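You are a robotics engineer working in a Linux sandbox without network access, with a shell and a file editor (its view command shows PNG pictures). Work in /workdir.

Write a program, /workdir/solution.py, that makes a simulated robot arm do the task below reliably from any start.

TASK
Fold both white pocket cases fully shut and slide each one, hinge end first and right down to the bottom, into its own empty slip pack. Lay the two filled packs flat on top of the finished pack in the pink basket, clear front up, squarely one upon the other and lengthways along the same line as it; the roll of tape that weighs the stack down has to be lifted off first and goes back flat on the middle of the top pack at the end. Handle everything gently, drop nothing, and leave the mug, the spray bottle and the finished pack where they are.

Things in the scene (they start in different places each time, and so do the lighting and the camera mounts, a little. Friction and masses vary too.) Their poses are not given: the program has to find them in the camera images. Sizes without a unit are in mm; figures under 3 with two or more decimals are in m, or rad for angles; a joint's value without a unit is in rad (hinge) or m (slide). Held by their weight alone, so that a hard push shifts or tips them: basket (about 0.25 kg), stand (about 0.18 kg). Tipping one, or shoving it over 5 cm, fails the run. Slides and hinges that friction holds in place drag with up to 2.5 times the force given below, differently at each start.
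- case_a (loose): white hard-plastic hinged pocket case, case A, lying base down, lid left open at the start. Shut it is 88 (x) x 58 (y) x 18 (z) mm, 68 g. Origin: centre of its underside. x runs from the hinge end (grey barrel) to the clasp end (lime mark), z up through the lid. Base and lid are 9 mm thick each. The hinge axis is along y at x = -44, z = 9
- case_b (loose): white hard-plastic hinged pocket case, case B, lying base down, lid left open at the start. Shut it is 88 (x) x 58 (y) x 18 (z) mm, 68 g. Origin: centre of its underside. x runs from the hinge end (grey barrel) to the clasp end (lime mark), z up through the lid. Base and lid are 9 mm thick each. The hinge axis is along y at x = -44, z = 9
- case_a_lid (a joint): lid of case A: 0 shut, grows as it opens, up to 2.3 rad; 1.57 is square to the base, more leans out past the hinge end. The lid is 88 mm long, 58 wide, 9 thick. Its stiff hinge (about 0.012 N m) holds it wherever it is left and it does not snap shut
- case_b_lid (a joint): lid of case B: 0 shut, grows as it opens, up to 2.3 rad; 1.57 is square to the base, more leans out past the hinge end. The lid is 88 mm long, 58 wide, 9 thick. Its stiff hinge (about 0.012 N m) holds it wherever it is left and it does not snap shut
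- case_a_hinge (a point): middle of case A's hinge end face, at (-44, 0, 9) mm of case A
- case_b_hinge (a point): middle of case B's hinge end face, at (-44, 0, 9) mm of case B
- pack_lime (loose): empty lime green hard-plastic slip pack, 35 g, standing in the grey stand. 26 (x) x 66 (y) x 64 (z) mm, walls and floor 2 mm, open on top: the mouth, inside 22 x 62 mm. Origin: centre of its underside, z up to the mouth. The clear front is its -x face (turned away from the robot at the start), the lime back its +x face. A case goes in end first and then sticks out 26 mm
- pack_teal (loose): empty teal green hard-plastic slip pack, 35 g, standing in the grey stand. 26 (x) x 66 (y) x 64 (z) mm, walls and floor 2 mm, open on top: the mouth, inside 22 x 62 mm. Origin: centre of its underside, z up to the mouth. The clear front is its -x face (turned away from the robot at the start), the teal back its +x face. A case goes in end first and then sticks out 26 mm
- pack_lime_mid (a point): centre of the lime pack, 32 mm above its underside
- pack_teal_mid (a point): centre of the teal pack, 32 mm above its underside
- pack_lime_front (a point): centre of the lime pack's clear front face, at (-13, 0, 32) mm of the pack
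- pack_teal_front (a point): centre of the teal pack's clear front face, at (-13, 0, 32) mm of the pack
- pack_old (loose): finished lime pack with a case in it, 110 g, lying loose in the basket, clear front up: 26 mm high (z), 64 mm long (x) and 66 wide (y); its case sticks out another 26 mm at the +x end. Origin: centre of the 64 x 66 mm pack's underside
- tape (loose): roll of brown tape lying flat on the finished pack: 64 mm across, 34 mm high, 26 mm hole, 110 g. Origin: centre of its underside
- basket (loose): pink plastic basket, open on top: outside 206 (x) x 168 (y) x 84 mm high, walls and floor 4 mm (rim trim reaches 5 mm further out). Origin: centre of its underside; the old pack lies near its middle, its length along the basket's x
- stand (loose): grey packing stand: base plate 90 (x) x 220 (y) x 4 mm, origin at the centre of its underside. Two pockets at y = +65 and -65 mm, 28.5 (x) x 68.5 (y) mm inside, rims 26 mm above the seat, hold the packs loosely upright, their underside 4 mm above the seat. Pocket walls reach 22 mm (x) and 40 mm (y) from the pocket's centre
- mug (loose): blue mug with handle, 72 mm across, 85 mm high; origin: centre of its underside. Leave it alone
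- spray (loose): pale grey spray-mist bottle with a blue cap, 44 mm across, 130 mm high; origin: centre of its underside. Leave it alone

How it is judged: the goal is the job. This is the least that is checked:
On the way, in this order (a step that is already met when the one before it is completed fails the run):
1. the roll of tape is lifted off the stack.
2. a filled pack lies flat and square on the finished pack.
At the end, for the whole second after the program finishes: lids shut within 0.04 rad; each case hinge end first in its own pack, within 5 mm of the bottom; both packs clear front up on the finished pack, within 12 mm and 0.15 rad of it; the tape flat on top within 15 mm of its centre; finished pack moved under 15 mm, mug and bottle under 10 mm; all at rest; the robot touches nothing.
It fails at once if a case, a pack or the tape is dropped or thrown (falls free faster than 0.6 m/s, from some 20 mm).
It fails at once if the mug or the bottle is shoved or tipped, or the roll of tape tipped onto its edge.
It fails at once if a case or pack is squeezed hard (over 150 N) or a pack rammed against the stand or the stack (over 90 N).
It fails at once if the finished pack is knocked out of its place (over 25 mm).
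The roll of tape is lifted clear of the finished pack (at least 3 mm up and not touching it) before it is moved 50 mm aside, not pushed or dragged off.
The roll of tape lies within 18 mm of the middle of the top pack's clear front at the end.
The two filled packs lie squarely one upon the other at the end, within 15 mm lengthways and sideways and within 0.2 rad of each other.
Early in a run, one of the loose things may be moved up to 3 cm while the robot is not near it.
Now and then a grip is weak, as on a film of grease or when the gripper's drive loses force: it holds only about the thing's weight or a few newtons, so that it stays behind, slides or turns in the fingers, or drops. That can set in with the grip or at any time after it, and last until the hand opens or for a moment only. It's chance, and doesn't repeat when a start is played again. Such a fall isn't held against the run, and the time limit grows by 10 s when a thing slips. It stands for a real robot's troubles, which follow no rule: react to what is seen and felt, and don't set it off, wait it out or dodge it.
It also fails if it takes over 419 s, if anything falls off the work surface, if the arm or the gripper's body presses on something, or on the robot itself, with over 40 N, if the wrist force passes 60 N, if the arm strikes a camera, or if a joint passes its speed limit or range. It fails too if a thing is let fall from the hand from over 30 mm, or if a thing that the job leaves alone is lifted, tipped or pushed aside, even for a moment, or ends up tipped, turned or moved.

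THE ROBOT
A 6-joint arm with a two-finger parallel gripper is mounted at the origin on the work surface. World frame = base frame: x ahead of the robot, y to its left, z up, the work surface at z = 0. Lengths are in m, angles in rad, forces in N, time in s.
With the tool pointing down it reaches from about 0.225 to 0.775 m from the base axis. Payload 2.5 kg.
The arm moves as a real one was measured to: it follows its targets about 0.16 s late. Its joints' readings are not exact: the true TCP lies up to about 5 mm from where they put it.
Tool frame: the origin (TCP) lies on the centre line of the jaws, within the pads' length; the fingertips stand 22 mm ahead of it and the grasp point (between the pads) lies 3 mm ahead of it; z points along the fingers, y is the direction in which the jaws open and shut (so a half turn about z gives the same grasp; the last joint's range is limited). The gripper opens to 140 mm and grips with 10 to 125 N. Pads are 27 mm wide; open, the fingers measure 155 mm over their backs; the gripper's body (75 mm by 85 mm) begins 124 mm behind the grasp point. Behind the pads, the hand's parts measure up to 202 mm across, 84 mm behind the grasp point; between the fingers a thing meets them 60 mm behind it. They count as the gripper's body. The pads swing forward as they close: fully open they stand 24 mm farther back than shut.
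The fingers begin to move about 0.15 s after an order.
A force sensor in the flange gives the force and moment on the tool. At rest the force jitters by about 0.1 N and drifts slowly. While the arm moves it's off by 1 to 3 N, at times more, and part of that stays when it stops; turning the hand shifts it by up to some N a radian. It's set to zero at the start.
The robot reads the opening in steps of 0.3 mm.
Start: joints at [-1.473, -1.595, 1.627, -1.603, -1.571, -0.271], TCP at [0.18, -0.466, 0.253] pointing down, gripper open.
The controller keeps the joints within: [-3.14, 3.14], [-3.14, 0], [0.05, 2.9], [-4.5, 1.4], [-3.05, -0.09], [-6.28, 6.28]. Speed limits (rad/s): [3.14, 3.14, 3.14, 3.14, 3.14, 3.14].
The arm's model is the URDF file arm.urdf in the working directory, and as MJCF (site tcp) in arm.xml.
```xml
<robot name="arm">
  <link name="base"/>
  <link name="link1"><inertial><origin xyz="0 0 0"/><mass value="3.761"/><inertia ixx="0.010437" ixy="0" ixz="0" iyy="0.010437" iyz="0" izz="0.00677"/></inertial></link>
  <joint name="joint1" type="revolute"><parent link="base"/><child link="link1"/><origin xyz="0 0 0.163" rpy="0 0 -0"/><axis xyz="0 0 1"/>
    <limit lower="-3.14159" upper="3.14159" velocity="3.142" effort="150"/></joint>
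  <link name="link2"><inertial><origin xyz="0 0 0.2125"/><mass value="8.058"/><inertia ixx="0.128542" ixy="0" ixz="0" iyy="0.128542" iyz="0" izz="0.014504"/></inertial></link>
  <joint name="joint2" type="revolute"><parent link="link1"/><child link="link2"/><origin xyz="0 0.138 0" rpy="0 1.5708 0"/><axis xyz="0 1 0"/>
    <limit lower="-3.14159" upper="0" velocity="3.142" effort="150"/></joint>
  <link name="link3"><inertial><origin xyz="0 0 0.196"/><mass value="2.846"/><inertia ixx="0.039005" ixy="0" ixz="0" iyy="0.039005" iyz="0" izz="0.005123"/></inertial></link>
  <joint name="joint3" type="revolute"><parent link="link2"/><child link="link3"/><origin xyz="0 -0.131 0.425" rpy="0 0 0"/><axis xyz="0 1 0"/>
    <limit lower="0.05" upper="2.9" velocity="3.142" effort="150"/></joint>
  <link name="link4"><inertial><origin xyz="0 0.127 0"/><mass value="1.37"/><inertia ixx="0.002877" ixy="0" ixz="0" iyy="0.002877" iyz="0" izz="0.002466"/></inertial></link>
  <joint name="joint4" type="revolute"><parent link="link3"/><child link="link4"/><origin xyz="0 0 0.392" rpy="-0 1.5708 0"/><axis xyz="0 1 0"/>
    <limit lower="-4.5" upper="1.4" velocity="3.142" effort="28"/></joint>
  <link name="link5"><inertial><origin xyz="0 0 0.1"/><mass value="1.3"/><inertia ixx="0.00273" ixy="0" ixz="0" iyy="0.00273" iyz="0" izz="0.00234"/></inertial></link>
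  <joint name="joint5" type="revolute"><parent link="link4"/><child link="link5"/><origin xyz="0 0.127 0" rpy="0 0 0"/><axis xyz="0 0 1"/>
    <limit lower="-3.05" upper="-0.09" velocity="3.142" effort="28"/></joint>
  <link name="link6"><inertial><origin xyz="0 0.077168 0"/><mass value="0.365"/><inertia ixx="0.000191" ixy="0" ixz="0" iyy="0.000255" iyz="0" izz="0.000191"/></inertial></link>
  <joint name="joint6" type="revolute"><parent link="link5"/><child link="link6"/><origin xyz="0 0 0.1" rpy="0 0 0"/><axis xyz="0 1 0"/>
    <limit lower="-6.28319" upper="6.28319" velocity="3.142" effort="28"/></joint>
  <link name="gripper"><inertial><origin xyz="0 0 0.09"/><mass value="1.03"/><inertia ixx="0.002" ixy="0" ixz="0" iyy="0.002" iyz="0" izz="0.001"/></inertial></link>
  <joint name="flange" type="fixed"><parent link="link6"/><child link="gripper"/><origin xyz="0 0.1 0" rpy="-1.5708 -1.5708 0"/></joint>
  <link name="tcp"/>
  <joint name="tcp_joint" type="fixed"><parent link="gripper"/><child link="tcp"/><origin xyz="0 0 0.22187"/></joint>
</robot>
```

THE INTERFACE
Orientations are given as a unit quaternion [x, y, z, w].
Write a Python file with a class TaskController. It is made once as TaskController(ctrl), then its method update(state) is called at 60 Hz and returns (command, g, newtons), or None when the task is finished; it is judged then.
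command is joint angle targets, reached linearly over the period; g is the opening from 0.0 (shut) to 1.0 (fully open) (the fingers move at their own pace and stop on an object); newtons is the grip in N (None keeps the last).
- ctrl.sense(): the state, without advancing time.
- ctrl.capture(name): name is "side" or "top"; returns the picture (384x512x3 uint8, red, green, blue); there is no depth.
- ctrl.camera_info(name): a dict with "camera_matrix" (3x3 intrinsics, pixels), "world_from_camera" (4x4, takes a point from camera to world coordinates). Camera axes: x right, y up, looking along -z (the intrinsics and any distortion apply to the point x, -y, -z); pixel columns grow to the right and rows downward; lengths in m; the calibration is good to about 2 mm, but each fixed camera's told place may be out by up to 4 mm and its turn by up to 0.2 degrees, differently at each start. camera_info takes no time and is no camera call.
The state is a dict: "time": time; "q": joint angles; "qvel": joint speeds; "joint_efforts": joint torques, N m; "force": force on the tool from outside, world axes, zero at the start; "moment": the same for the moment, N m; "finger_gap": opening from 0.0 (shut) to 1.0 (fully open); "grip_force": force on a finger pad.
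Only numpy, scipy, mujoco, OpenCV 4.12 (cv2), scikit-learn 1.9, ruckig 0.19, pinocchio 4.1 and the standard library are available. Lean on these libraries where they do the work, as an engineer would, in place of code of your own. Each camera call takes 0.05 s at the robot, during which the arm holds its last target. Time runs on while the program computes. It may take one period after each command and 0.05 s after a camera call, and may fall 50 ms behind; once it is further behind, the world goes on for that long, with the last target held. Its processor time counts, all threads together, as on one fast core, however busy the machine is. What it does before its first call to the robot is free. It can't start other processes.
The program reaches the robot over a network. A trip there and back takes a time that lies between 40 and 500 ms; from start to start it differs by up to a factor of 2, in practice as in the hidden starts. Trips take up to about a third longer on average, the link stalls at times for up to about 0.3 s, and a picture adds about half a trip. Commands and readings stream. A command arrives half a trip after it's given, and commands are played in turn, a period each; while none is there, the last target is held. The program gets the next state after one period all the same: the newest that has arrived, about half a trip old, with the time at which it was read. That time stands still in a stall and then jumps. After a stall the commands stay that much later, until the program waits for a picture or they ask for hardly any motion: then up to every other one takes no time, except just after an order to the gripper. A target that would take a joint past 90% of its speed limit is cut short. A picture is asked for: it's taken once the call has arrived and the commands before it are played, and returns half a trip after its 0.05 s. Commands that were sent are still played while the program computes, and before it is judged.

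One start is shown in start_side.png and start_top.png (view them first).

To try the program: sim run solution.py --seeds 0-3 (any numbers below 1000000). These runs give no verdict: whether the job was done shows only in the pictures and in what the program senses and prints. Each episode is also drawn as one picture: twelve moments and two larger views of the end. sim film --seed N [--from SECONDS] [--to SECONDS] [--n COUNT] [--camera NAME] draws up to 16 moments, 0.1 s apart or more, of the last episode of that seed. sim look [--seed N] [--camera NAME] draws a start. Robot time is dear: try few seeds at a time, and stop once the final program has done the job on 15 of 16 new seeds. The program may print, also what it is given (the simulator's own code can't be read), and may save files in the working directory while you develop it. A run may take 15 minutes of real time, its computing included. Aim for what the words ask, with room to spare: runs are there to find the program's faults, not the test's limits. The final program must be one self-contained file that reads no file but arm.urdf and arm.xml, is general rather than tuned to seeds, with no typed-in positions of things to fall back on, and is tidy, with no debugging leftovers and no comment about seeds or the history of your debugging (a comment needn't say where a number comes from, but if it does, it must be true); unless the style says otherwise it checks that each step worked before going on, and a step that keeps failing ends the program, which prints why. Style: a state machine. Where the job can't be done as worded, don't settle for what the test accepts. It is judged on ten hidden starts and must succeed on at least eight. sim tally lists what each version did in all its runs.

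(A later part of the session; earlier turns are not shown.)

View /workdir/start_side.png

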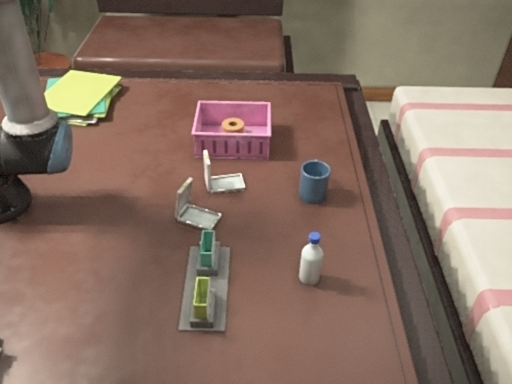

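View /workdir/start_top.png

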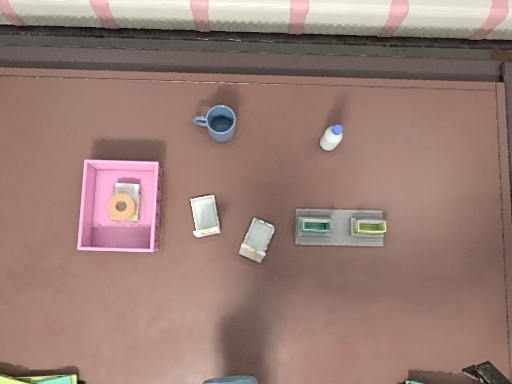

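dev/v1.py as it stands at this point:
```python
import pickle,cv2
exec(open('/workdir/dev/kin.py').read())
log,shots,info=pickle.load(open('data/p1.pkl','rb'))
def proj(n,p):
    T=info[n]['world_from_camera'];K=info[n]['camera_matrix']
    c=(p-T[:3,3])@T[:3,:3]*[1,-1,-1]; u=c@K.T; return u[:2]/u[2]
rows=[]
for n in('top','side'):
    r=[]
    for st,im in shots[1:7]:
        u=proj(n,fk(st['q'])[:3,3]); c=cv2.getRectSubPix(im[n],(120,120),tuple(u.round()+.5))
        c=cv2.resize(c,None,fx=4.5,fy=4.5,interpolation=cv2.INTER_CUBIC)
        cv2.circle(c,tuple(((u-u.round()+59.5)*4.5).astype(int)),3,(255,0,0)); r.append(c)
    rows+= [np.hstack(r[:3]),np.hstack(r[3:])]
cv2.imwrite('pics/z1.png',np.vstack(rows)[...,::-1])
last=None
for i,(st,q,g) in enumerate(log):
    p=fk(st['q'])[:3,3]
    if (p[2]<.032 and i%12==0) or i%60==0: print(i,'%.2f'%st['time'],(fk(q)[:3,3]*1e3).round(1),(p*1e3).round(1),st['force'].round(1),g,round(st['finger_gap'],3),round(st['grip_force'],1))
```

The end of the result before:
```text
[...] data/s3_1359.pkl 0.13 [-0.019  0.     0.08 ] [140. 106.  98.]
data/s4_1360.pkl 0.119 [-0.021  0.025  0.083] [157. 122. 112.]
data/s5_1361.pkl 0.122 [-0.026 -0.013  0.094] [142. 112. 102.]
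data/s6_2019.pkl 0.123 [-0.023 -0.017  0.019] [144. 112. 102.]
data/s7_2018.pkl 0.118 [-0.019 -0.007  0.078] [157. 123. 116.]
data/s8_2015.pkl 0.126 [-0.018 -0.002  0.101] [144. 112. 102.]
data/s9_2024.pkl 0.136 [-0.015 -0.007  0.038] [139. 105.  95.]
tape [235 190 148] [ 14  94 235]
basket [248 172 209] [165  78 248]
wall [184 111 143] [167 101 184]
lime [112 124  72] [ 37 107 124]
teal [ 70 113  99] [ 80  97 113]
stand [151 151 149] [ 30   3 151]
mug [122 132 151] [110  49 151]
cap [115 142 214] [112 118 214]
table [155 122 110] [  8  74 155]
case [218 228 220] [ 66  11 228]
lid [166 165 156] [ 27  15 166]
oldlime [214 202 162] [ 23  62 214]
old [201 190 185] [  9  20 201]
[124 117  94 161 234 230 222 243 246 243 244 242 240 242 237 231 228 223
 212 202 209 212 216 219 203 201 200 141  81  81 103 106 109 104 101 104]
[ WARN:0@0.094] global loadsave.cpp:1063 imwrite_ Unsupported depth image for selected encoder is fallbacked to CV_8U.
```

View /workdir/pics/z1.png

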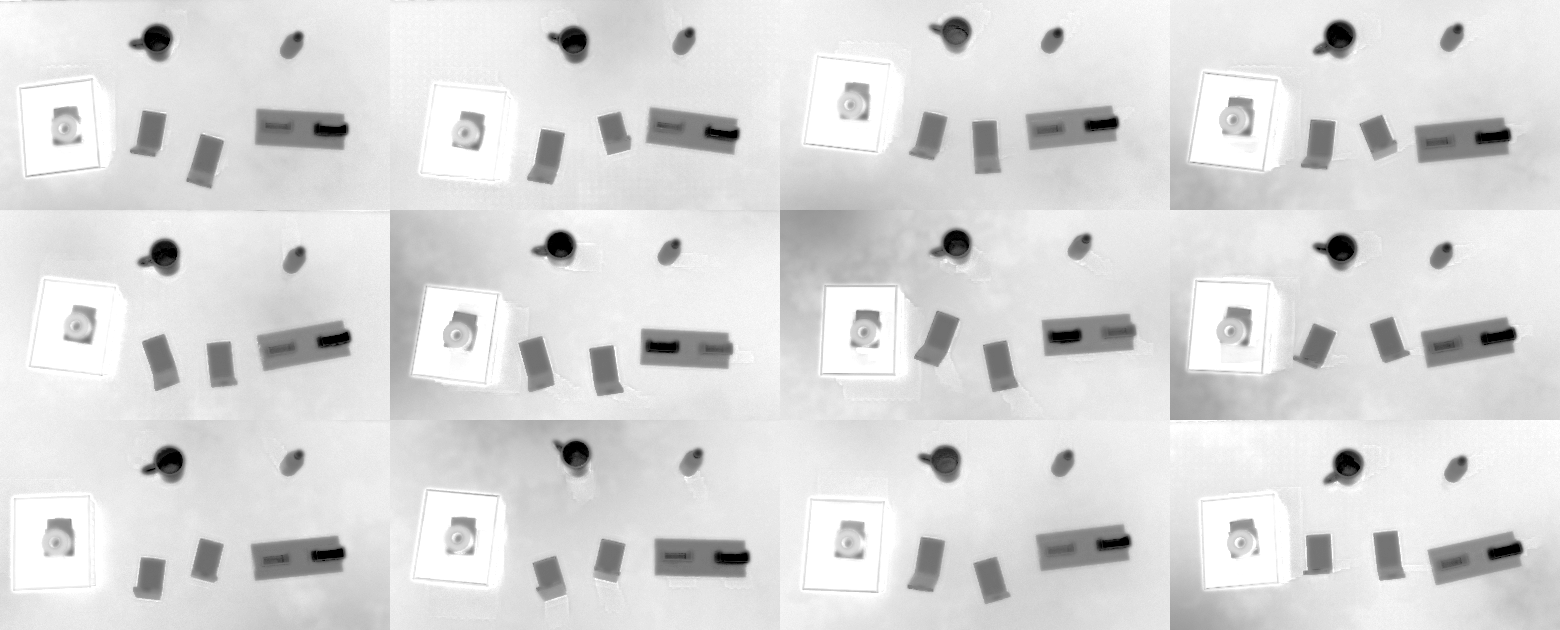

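```bash
cd /workdir; mkdir -p src; cat > src/a_geom.py <<'E'
"""Packs two pocket cases into slip packs and stacks these in the basket.

The controller is a state machine.  Its hub, LOOK, finds every thing in the pictures and picks the next
step from what it sees, so each step is checked and one that went wrong is done again.  Things are found
by fitting drawn models to both cameras, which are first calibrated against the robot's own finger pads.
Units are metres, radians, newtons and seconds unless a name or a factor MM says otherwise.
"""
import os
from collections import Counter, deque
from dataclasses import dataclass, replace
from functools import lru_cache
from itertools import product

import cv2
import mujoco
import numpy as np
import ruckig
from scipy.interpolate import CubicSpline
from scipy.optimize import least_squares
from scipy.spatial.transform import Rotation

cv2.setNumThreads(1)

MM = 1e-3
TICK = 1 / 60
X, Y, Z = np.eye(3)


class StepFailed(Exception):
    """A step did not work; it may be tried again."""


class NoPath(StepFailed):
    """A motion is out of reach or would hit something."""


class Slipped(StepFailed):
    """The thing in the hand was lost or has moved in the fingers."""


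# ---------------------------------------------------------------- poses

def turn(vector):
    return cv2.Rodrigues(np.asarray(vector, float))[0]


def turn_vector(rotation):
    return Rotation.from_matrix(rotation).as_rotvec()


def frame(position=(0, 0, 0), rotation=np.eye(3)):
    pose = np.eye(4)
    pose[:3, :3], pose[:3, 3] = rotation, position
    return pose


def apply(pose, points):
    return np.asarray(points) @ pose[:3, :3].T + pose[:3, 3]


def shifted(pose, shift):
    return frame(pose[:3, 3] + shift, pose[:3, :3])


def turned_about(pose, point, vector):
    rotation = turn(vector)
    return frame(point - rotation @ point, rotation) @ pose


def heading(direction):
    return np.arctan2(direction[1], direction[0])


def wrapped(angle, period=2 * np.pi):
    return (angle + period / 2) % period - period / 2


def hand_pose(position, yaw=0.0, lean=0.0):
    """Tool pose with level jaws.  The wrist leans from the vertical towards the heading `yaw`."""
    return frame(position, turn(yaw * Z) @ turn(lean * Y) @ turn(np.pi * X))


# ---------------------------------------------------------------- shapes

class Solid:
    """A convex or tub-shaped part.  Faces are (polygon, outward normal, colour patch), in painting order."""

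    def __init__(self, faces):
        polygons, normals, patches = zip(*faces)
        self.points = np.concatenate(polygons) * MM
        self.ends = np.cumsum([len(polygon) for polygon in polygons])
        self.starts = np.r_[0, self.ends[:-1]]
        self.normals = np.array(normals, float)
        self.levels = np.sum(self.normals * self.points[self.starts], axis=1)
        names = list(dict.fromkeys(patches))
        self.patches = [names.index(name) for name in patches]
        self.patch_count = len(names)
        self.low, self.high = self.points.min(0), self.points.max(0)
        self.corners = np.array(list(product(*zip(self.low, self.high))))


def rectangle(low, high, axis, sign, patch):
    """The face of a box (in mm) at its high (sign 1) or low (sign -1) end along an axis."""
    u, v = (axis + 1) % 3, (axis + 2) % 3
    polygon = np.empty((4, 3))
    polygon[:, axis] = (high if sign > 0 else low)[axis]
    polygon[:, u] = low[u], high[u], high[u], low[u]
    polygon[:, v] = low[v], low[v], high[v], high[v]
    return polygon, sign * np.eye(3)[axis], patch


def box(low, high, *marks):
    faces = [rectangle(low, high, axis, sign, (axis, sign)) for axis in range(3) for sign in (-1, 1)]
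    return Solid(faces + list(marks))


def prism_walls(outline, bottom, top, sign, shades):
    faces = []
    for i, (a, b) in enumerate(zip(outline, np.roll(outline, -1, 0))):
        normal = np.array([b[1] - a[1], a[0] - b[0], 0]) / np.linalg.norm(b - a)
        polygon = np.array([[*a, bottom], [*b, bottom], [*b, top], [*a, top]])
        faces.append((polygon, sign * normal, (sign, i * shades // len(outline))))
    return faces


def level_face(outline, height, sign, patch):
    return np.c_[outline, np.full(len(outline), height)], sign * Z, patch


def tub(outer, inner, bottom, floor, top):
    """An upright open vessel between two counter-clockwise outlines (in mm)."""
    rim = [level_face([outer[i - 1], outer[i], inner[i], inner[i - 1]], top, 1, "rim") for i in range(len(outer))]
    return Solid([level_face(inner, floor, 1, "floor"), *prism_walls(inner, floor, top, -1, 4), *rim,
                  *prism_walls(outer, bottom, top, 1, 4), level_face(outer, bottom, -1, "underside")])


def cylinder(radius, bottom, top):
    outline = circle(radius)
    return Solid([*prism_walls(outline, bottom, top, 1, 4), level_face(outline, top, 1, "top")])


def oblong(half_x, half_y, y=0.0):
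    return np.array([(-1, -1), (1, -1), (1, 1), (-1, 1)]) * (half_x, half_y) + (0.0, y)


def circle(radius):
    angles = np.linspace(0, 2 * np.pi, 20, endpoint=False)
    return radius * np.c_[np.cos(angles), np.sin(angles)]


CASE_HINGE = np.array([-44, 0, 9]) * MM
CASE_BASE = box((-44, -29, 0), (44, 29, 9), rectangle((-40, -25, 0), (40, 25, 9), 2, 1, "inside"))
CASE_LID = box((-44, -29, 9), (44, 29, 18), rectangle((-40, -25, 9), (40, 25, 18), 2, -1, "inside"),
               rectangle((0, -11, 9), (44, 11, 18), 0, 1, "clasp"))
CASE_SHUT = box((-44, -29, 0), (44, 29, 18))
PACK = tub(oblong(13, 33), oblong(11, 31), 0, 2, 64)
PACK_FILLED = box((-13, -33, 0), (13, 33, 64))
PAD = box((-13.5, -3.75, -65), (13.5, 3.75, 0))
FIXED_SHAPES = {
    "basket": [tub(oblong(103, 84), oblong(99, 80), 0, 4, 78), tub(oblong(108, 89), oblong(99, 80), 78, 78, 84)],
    "stand": [box((-45, -110, 0), (45, 110, 4))],
    "tape": [tub(circle(32), circle(13), 0, 0, 34)],
    "mug": [cylinder(36, 0, 85), box((36, -6, 15), (64, 6, 72))],
    "spray": [cylinder(22, 0, 98), cylinder(12, 98, 130)],
    "pack": [PACK],
    "shut": [CASE_SHUT],
    "pad": [PAD],
}
E
python - <<'E'
import pickle,glob,cv2,numpy as np
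fs=sorted(glob.glob('/workdir/data/s*.pkl'))
r=[]
for k,(a,b) in ((0,(240,185)),(3,(235,170)),(4,(225,185))):
    d=pickle.load(open(fs[k],'rb')); im=np.mean(d['side'],0).astype(np.uint8)
    r.append(cv2.resize(im[a-10:a+115,b-5:b+70,::-1],None,fx=8,fy=8,interpolation=cv2.INTER_CUBIC))
cv2.imwrite('/workdir/pics/z1.png',np.hstack(r))
E
```

View /workdir/pics/z1.png

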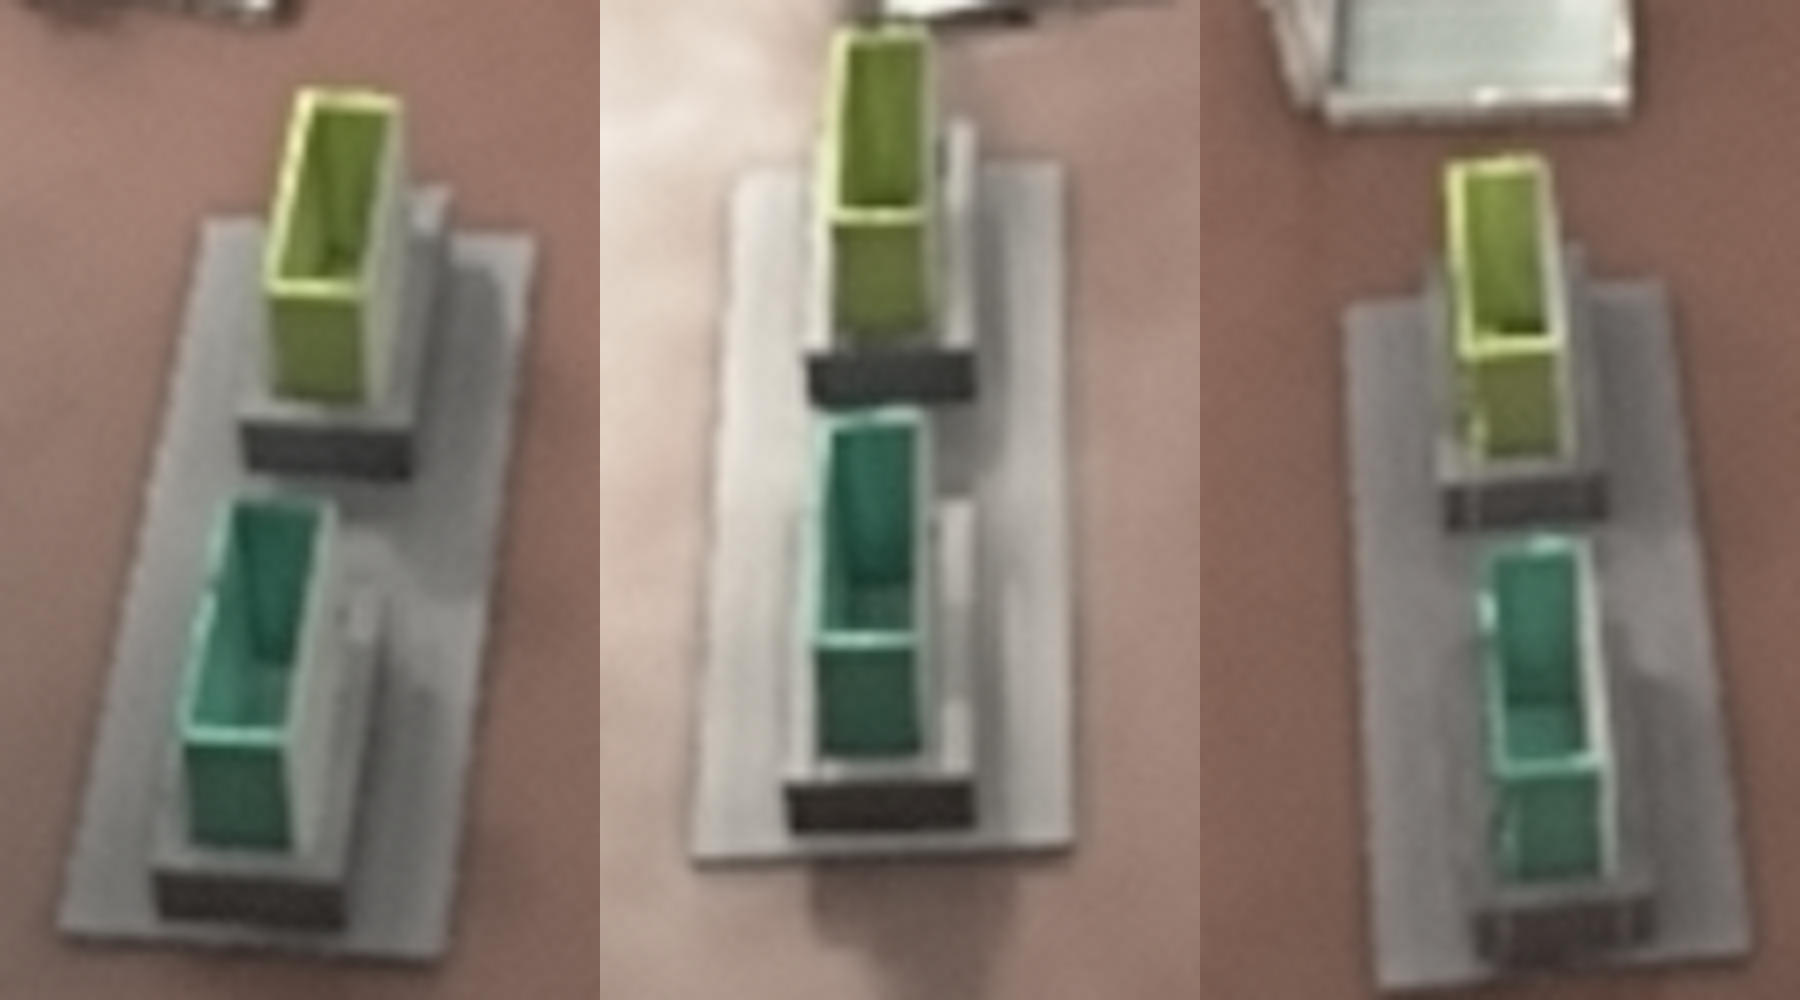

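```bash
cd /workdir; python - <<'E'
s=open('src/a_geom.py').read()
i=s.index('CASE_HINGE =')
s=s[:i]+'''CASE_HINGE = np.array([-44, 0, 9]) * MM
CASE_BASE = box((-44, -29, 0), (44, 29, 9), rectangle((-40, -25, 0), (40, 25, 9), 2, 1, "inside"))
CASE_LID = box((-44, -29, 9), (44, 29, 18), rectangle((-40, -25, 9), (40, 25, 18), 2, -1, "inside"),
               rectangle((0, -11, 9), (44, 11, 18), 0, 1, "clasp"))
CASE_SHUT = box((-44, -29, 0), (44, 29, 18))
CASE_IN_PACK = frame(np.array([9, 0, 46]) * MM, turn(-np.pi / 2 * Y))
PACK = tub(oblong(13, 33), oblong(11, 31), 0, 2, 64)
POCKETS = (65, -65)
SHAPES = {
    "basket": [tub(oblong(103, 84), oblong(99, 80), 0, 4, 78), tub(oblong(108, 89), oblong(99, 80), 78, 78, 84)],
    "stand": [box((-45, -110, 0), (45, 110, 4)),
              *(tub(oblong(22, 40, y), oblong(14.25, 34.25, y), 4, 4, 26) for y in POCKETS)],
    "tape": [tub(circle(32), circle(13), 0, 0, 34)],
    "mug": [cylinder(36, 0, 85), box((36, -6, 15), (64, 6, 72))],
    "spray": [cylinder(22, 0, 98), cylinder(12, 98, 130)],
    "pack": [PACK],
    "shut case": [CASE_SHUT],
}
PAD = box((-13.5, -3.75, -65), (13.5, 3.75, 0))
JAW_SPAN = 140 * MM


def fingertip_reach(gap):
    """How far the fingertips stand ahead of the TCP; the pads swing back on their links as they open."""
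    link, swing = 0.1, gap / 2 - 5 * MM
    return 22 * MM - link + np.sqrt(link ** 2 - swing ** 2)


@dataclass(frozen=True, eq=False)
class Thing:
    """Something of known shape at a pose.

    `joint` is the lid angle of a "case", the room left under the case in a "filled pack", or the gap
    between the "pads".
    """
    kind: str
    pose: np.ndarray
    joint: float = 0.0

    def parts(self):
        """The thing's solids with their poses in the world."""
        if self.kind == "case":
            lid = turned_about(np.eye(4), CASE_HINGE, -self.joint * Y)
            return [(CASE_BASE, self.pose), (CASE_LID, self.pose @ lid)]
        if self.kind == "filled pack":
            return [(PACK, self.pose), (CASE_SHUT, self.pose @ shifted(CASE_IN_PACK, self.joint * Z))]
        if self.kind == "pads":
            tip = fingertip_reach(self.joint)
            return [(PAD, self.pose @ frame((0, side * (self.joint / 2 + PAD.high[1]), tip))) for side in (-1, 1)]
        return [(solid, self.pose) for solid in SHAPES[self.kind]]

    def corners(self):
        return np.concatenate([apply(pose, solid.corners) for solid, pose in self.parts()])

    def centre(self):
        return self.corners().mean(0)

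    def at(self, pose):
        return replace(self, pose=pose)

    def moved(self, change):
        """The thing after a shift, a turn about its centre and a joint motion (3 + 3 + 1 numbers)."""
        pose = shifted(turned_about(self.pose, self.centre(), change[3:6]), change[:3])
        return Thing(self.kind, pose, self.joint + change[6])

    def resting(self, level=0.0):
        return self.at(shifted(self.pose, (level - self.corners()[:, 2].min()) * Z))

    def distance(self, points):
        """Distances from points to the boxes around the thing's parts."""
        distances = []
        for solid, pose in self.parts():
            local = (points - pose[:3, 3]) @ pose[:3, :3]
            distances.append(np.linalg.norm(local - np.clip(local, solid.low, solid.high), axis=-1))
        return np.min(distances, axis=0)
'''
s=s.replace('Faces are (polygon, outward normal, colour patch), in painting order.','Faces are (polygon in mm, outward normal, colour patch).').replace("A convex or tub-shaped part.","A rigid part.")
open('src/a_geom.py','w').write(s)
E
cat > src/b_vision.py <<'E'


# ---------------------------------------------------------------- cameras and model fitting

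class Camera:
    def __init__(self, matrix, pose):
        """`pose` has x to the right, y down and z ahead."""
        self.matrix, self.pose = np.asarray(matrix), pose
        self.position = pose[:3, 3]
        self.rays = pose[:3, :3] @ np.linalg.inv(self.matrix)
        self.projection = self.matrix @ np.linalg.inv(pose)[:3]

    def project(self, points):
        scaled = np.asarray(points) @ self.projection[:, :3].T + self.projection[:, 3]
        return scaled[..., :2] / scaled[..., 2:]

    def point_at(self, pixels, height):
        pixels = np.asarray(pixels, float)
        rays = pixels @ self.rays[:, :2].T + self.rays[:, 2]
        return self.position + rays * (height - self.position[2]) / rays[..., 2:]

    def corrected(self, change):
        return Camera(self.matrix, frame(self.position + change[:3], turn(change[3:]) @ self.pose[:3, :3]))


class Canvas:
    """Depth-buffered drawing of things into a window of a picture, finer than its pixels.

    Each cell holds the number of the colour patch seen there, 0 being the background.
    """

    def __init__(self, camera, corner, size, fineness):
        self.camera, self.fineness = camera, fineness
        self.origin = np.asarray(corner) - 0.5 + 0.5 / fineness
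        self.size = tuple(int(n) for n in size)
        self.patches = np.zeros((self.size[1] * fineness, self.size[0] * fineness), np.uint8)
        self.nearness = np.zeros(self.patches.shape, np.float32)
        self.count = 1

    def draw(self, thing):
        for solid, pose in thing.parts():
            self.draw_solid(solid, pose)
        return self

    def draw_solid(self, solid, pose):
        cells = (self.camera.project(apply(pose, solid.points)) - self.origin) * self.fineness
        lows = np.maximum(np.minimum.reduceat(cells, solid.starts).astype(int) - 1, 0)
        highs = np.minimum(np.maximum.reduceat(cells, solid.starts).astype(int) + 2, self.patches.shape[::-1])
        eye = (self.camera.position - pose[:3, 3]) @ pose[:3, :3]
        standoffs = solid.normals @ eye - solid.levels
        shown = np.flatnonzero((standoffs > 1e-3) & (highs > lows).all(1))
        if not len(shown):
            return
        slopes = solid.normals @ pose[:3, :3].T @ self.camera.rays
        for i in shown:
            (left, top), (right, bottom) = lows[i], highs[i]
            inside = np.zeros((bottom - top, right - left), np.uint8)
            polygon = cells[solid.starts[i]:solid.ends[i]] - lows[i]
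            cv2.fillConvexPoly(inside, np.rint(polygon * 16).astype(np.int32), 1, shift=4)
            a, b, c = -slopes[i] / standoffs[i]
            across = a * (np.arange(left, right) / self.fineness + self.origin[0]) + c
            down = b * (np.arange(top, bottom) / self.fineness + self.origin[1])
            nearness = down.astype(np.float32)[:, None] + across.astype(np.float32)
            buffer = self.nearness[top:bottom, left:right]
            wins = inside.view(bool) & (nearness > buffer - 2e-5)
            np.copyto(buffer, nearness, where=wins)
            np.copyto(self.patches[top:bottom, left:right], self.count + solid.patches[i], where=wins)
        self.count += solid.patch_count

    def copy(self):
        twin = copy.copy(self)
        twin.patches, twin.nearness = self.patches.copy(), self.nearness.copy()
        return twin

    def painted(self, colours):
        """The picture that results from giving each patch a colour."""
        table = np.zeros((256, 1, 3), np.float32)
        table[:len(colours), 0] = colours
        return cv2.resize(cv2.LUT(cv2.merge([self.patches] * 3), table), self.size, interpolation=cv2.INTER_AREA)

    def coverage(self):
        """The share of each pixel that each patch covers."""
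        width, height = self.size
        pixel = (np.arange(height).repeat(self.fineness)[:, None] * width + np.arange(width).repeat(self.fineness))
        counts = np.bincount((pixel * self.count + self.patches).ravel(), minlength=width * height * self.count)
        return counts.reshape(height, width, -1).astype(np.float32) / self.fineness ** 2


class View:
    """One camera's picture.  `hidden` marks the pixels that the robot may cover."""
    BRIGHTNESS_AND_HUE = np.array([[0.3, 0.5, 0.2], [1.5, -1.5, 0], [0, 1, -1]], np.float32)

    def __init__(self, camera, picture, hidden=None):
        self.camera, self.picture = camera, picture
        self.shape = picture.shape[:2]
        self.hidden = np.zeros(self.shape, bool) if hidden is None else hidden
        self.channels = picture.astype(np.float32) @ self.BRIGHTNESS_AND_HUE.T

    def outline(self, *things, grow=0):
        mask = np.zeros(self.shape, np.uint8)
        for thing in things:
            for solid, pose in thing.parts():
                pixels = np.rint(self.camera.project(apply(pose, solid.points)) * 16).astype(np.int32)
                cv2.fillConvexPoly(mask, cv2.convexHull(pixels), 1, shift=4)
        return cv2.dilate(mask, np.ones((2 * grow + 1,) * 2, np.uint8)).view(bool)

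    @cached_property
    def colours(self):
        """Masks of the colours that tell things apart, from ratios that shadows leave unchanged."""
        red, green, blue = cv2.split(self.picture.astype(np.float32) + 1)
        redness, yellowness = (red - green) / (red + green), (green - blue) / (green + blue)
        around = cv2.medianBlur(np.clip(redness * 1000, 0, 255).astype(np.uint8), 91) / 1000
        plain = redness < np.clip(0.5 * around, 0.02, 0.06)
        pink = (redness > 0.02) & (yellowness < -0.02)
        orange = (redness > 0.04) & (yellowness > 0.095) & (red > 150)
        return {"plain": plain, "pink": pink, "orange": orange, "not pink": ~pink,
                "pale": plain & (np.abs(yellowness) < 0.08) & (redness > -0.06),
                "lime": plain & (yellowness > 0.12) & (redness > -0.12),
                "teal": (redness < -0.08) & (yellowness > 0.01) & (yellowness < 0.12),
                "blue": plain & (yellowness < -0.04),
                "table": ~(plain | pink | orange)}


def gradients(picture, blur, pixels):
    """Both slopes of a blurred picture at the chosen pixels, one column per channel."""
    smooth = cv2.GaussianBlur(picture, (0, 0), blur).reshape(-1, picture.shape[2])
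    width = picture.shape[1]
    return np.concatenate([smooth[pixels + 1] - smooth[pixels - 1], smooth[pixels + width] - smooth[pixels - width]]) / 2


class Comparison:
    """Compares the edges of a drawn thing with those in one picture.

    The colour of each patch is fitted along with the pose, which makes the fit blind to the lighting.
    """
    LENS_BLUR = 0.45
    MARGIN = 5

    def __init__(self, view, thing, context, region=None):
        self.region = (view.outline(thing, grow=self.MARGIN) if region is None else region) & ~view.hidden
        left, top, width, height = cv2.boundingRect(self.region.view(np.uint8))
        corner = np.maximum((left - 4, top - 4), 0)
        end = np.minimum((left + width + 4, top + height + 4), view.shape[::-1])
        window = np.s_[corner[1]:end[1], corner[0]:end[0]]
        self.channels = np.ascontiguousarray(view.channels[window])
        self.pixels = np.flatnonzero(np.pad(self.region[window][1:-1, 1:-1], 1))
        self.backdrop = Canvas(view.camera, corner, end - corner, 5 if width * height < 3500 else 3)
        for other in context:
            self.backdrop.draw(other)

    def match(self, thing, blur):
        """Fits the colours; returns the misfit of the edges, row by row."""
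        self.blur = np.hypot(blur, self.LENS_BLUR)
        seen = gradients(self.channels, blur, self.pixels)
        self.basis = gradients(self.backdrop.copy().draw(thing).coverage(), self.blur, self.pixels)
        self.weights = np.ones((len(seen), 1), np.float32)
        for _ in range(2):
            self.colours = self.best_colours(seen)
            misfit = seen - self.basis @ self.colours
            squares = np.sum(misfit ** 2, axis=1, keepdims=True)
            self.weights = 1 / np.sqrt(1 + squares / (6 / blur) ** 2)
        self.explained = 1 - squares.sum() / np.sum(seen ** 2)
        self.cost = float(np.sum(np.sqrt(1 + squares / (6 / blur) ** 2)))
        return misfit

    def best_colours(self, target):
        weighted = self.basis * self.weights
        return np.linalg.solve(weighted.T @ self.basis + 2e-3 * np.eye(weighted.shape[1]), weighted.T @ target)

    def equations(self, thing, nudged, blur):
        """Weighted linear equations for the step, in nudges, that brings the drawing onto the picture."""
        misfit = self.match(thing, blur)
        columns = []
        for ahead, behind in nudged:
            change = (self.backdrop.copy().draw(ahead).painted(self.colours)
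                      - self.backdrop.copy().draw(behind).painted(self.colours))
            slope = gradients(change, self.blur, self.pixels) / 2
            columns.append(((slope - self.basis @ self.best_colours(slope)) * np.sqrt(self.weights)).ravel())
        misfit = (misfit * np.sqrt(self.weights)).ravel()
        noise = 5 * blur * max(misfit.std(), 1.0)
        return np.array(columns).T / noise, misfit / noise


def freedom(shifts=(), turns=(), joint=0.0):
    """The ways in which a fit may move a thing, each as large as it is expected to be."""
    rows = [[*shift, 0, 0, 0, 0] for shift in shifts] + [[0, 0, 0, *axis, 0] for axis in turns]
    return np.array(rows + [[0] * 6 + [joint]] * bool(joint))


def fit(thing, ways, comparisons, blurs=(2.0, 1.2, 0.7)):
    """Moves a thing until its drawing agrees best with the pictures (Gauss-Newton, coarse to fine)."""
    comparisons = [comparison for comparison in comparisons if len(comparison.pixels) > 60]
    if not comparisons:
        raise StepFailed(f"the {thing.kind} is hidden from both cameras")
    corners = thing.corners()
    travel = np.array([np.abs(thing.moved(0.01 * way).corners() - corners).max() * 100 for way in ways])
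    nudges = 1 * MM / travel
    amounts = np.zeros(len(ways))
    for blur in blurs:
        for _ in range(4):
            nudged = [[thing.moved((amounts + sign * step) @ ways) for sign in (1, -1)] for step in np.diag(nudges)]
            matrices, misfits = zip(*(c.equations(thing.moved(amounts @ ways), nudged, blur) for c in comparisons))
            step = np.linalg.lstsq(np.vstack([*matrices, np.diag(nudges)]), np.r_[*misfits, -amounts], rcond=None)[0]
            size = np.abs(step).max()
            amounts += nudges * step * min(1.2, 3 * blur / max(size, 1e-9))
            if size < 0.3 * blur:
                break
    thing = thing.moved(amounts @ ways)
    for comparison in comparisons:
        comparison.match(thing, blurs[-1])
    return thing, float(np.mean([comparison.explained for comparison in comparisons]))


def search(view, evidence, guesses, reach):
    """Slides each guess's outline over a map that is 1 on the thing's colour and -1 off it.

    Returns (pixels covered, share of the outline that they make, moved guess), the best first.
    """
    found = []
    border = reach + 60
    evidence = cv2.copyMakeBorder(evidence.astype(np.float32), *[border] * 4, cv2.BORDER_CONSTANT, value=-1)
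    for guess in guesses:
        mask = view.outline(guess).view(np.uint8)
        left, top, width, height = cv2.boundingRect(mask)
        if not width:
            continue
        stencil = mask[top:top + height, left:left + width].astype(np.float32)
        area = evidence[top + 60:top + height + border + reach, left + 60:left + width + border + reach]
        _, score, _, place = cv2.minMaxLoc(cv2.matchTemplate(area, stencil, cv2.TM_CCORR))
        centre = guess.centre()
        target = view.camera.point_at(view.camera.project(centre) + place - reach, centre[2])
        found.append((score, score / stencil.sum(), guess.at(shifted(guess.pose, target - centre))))
    return sorted(found, key=lambda entry: -entry[0])


def blobs(mask, smallest):
    """The centres of the mask's patches, largest first."""
    _, _, stats, centres = cv2.connectedComponentsWithStats(mask.view(np.uint8))
    areas = stats[1:, cv2.CC_STAT_AREA]
    return [centres[1 + i] for i in np.argsort(-areas) if areas[i] >= smallest]
E
sed -i 's/^import os/import copy\nimport os/; s/from functools import lru_cache/from functools import cached_property/' src/a_geom.py
cat > dev/common.py <<'E'
import pickle,glob,time
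def overlay(view,things,box=None,k=5):
    im=cv2.resize(view.picture,None,fx=k,fy=k,interpolation=cv2.INTER_CUBIC)
    c=Canvas(view.camera,(0,0),(512,384),k)
    for t in things:
        if c.count>200: c.count=1
        c.draw(t)
    p=c.patches; e=(p!=np.roll(p,1,0))|(p!=np.roll(p,1,1))
    im[e]=(im[e]*0.4+np.array([255,0,0])*.6)
    if box is not None: im=im[box[1]*k:box[3]*k,box[0]*k:box[2]*k]
    return im[...,::-1]
def mkcam(i): return Camera(i['camera_matrix'],i['world_from_camera']@np.diag([1,-1,-1,1.]))
E
cat > dev/t_pad.py <<'E'
for f in ('src/a_geom.py','src/b_vision.py','dev/common.py'): exec(open(f).read())
exec(open('dev/kin.py').read())
log,shots,info=pickle.load(open('data/p1.pkl','rb'))
cams={n:mkcam(info[n]) for n in info}
tiles=[]
for k in (2,3,4,5,6,7,8):
  st,ims=shots[k]
  for n in ('top','side'):
    if n=='top' and k in(5,6,7): continue
    v=View(cams[n],ims[n]); t0=time.time()
    pads=Thing('pads',fk(st['q']),st['finger_gap']*.14)
    g=v.channels[...,0]; ev=np.clip((75-g)/20,-1,1)
    R=v.camera.pose[:3,:3]
    def region(p):
        m=np.zeros(v.shape,np.uint8)
        for s,T in p.parts():
            c=s.corners.copy(); c[:,2]=np.maximum(c[:,2],-.022)
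            cv2.fillConvexPoly(m,cv2.convexHull(np.rint(v.camera.project(apply(T,c))).astype(np.int32)),1)
        return cv2.dilate(m,np.ones((9,9),np.uint8)).view(bool)
    p=pads
    for it in range(2):
        c=Comparison(v,p,[],region(p))
        p,ex=fit(p,freedom([R[:,0]*.02,R[:,1]*.02]),[c],(2.5,1.5) if it==0 else (1.2,.7))
    p2,ex2=fit(p,freedom([R[:,0]*.02,R[:,1]*.02],joint=.01),[c],(.7,))
    u0=v.camera.project(pads.pose[:3,3]); u=v.camera.project(p.pose[:3,3])
    print(k,n,(u-u0).round(2),round(ex,2),round((p2.joint-p.joint)*1e3,2),c.colours[:,0].round(),round(time.time()-t0,2))
    a=u.astype(int); tiles.append(overlay(v,[p],(a[0]-32,a[1]-32,a[0]+32,a[1]+32),5))
tiles+=[tiles[0]*0]*(12-len(tiles))
cv2.imwrite('pics/z1.png',np.vstack([np.hstack(tiles[i*4:i*4+4]) for i in range(3)]))
E
OMP_NUM_THREADS=1 python dev/t_pad.py
```

View /workdir/pics/z1.png

```text
2 top [-2.21 -4.07] 0.54 -0.35 [ 38.   0.  40. -94.   0.  37.   0.   0.  41. -57.   0.  -4.   0.] 0.05
2 side [ 0.91 -0.67] 0.73 0.25 [ 51.   0.  36.   0. -49.   0.   0.   0.  17.   0. -55.   0.   0.] 0.05
3 top [-3.66  1.66] 0.41 0.85 [ 45.   0. -21.  35.   0. -11.   0.   0. -20. -18.   0. -11.   0.] 0.04
3 side [ 0.78 -0.72] 0.79 0.19 [ 120.    0.  100.    0. -316.    0.    0.    0.   67.    0.   30.    0.
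    0.] 0.03
4 top [-3.83  0.69] 0.6 0.35 [ 45. -16.   0.  53.   0.  -5.   0. -18.   0.  -8.   0. -51.   0.] 0.06
4 side [ 0.99 -0.89] 0.66 -1.38 [ 40. 101.   0.   0. -53.   0.   0.  24.   0.   0. -67. -45.   0.] 0.04
5 side [ 0.98 -1.01] 0.78 0.68 [ 70. -37.   0.   0.   2.   0.   0. -36.   0.   0.   1.   0.   0.] 0.04
6 side [ 1.23 -0.58] 0.86 2.44 [ 39.   0.  59.   0. -66.   0.   0.   0.   7.   0. -40.   0.   0.] 0.04
7 side [ 1.34 -0.37] 0.89 4.41 [ 27.   0.  46.   0. -22.   0.   0.   0.   3.   0. -54.   0.   0.] 0.04
8 top [-3.36  0.76] 0.53 -0.84 [ 17. -15.   0.  10.   0.   9.   0. -23.   0.  31.   0. -28.   0.] 0.05
8 side [ 0.74 -0.51] 0.57 -1.21 [ 18.  51.   0.   0. -34.  -0.   0.  35.   0.   0. -50. -20.   0.] 0.04
```

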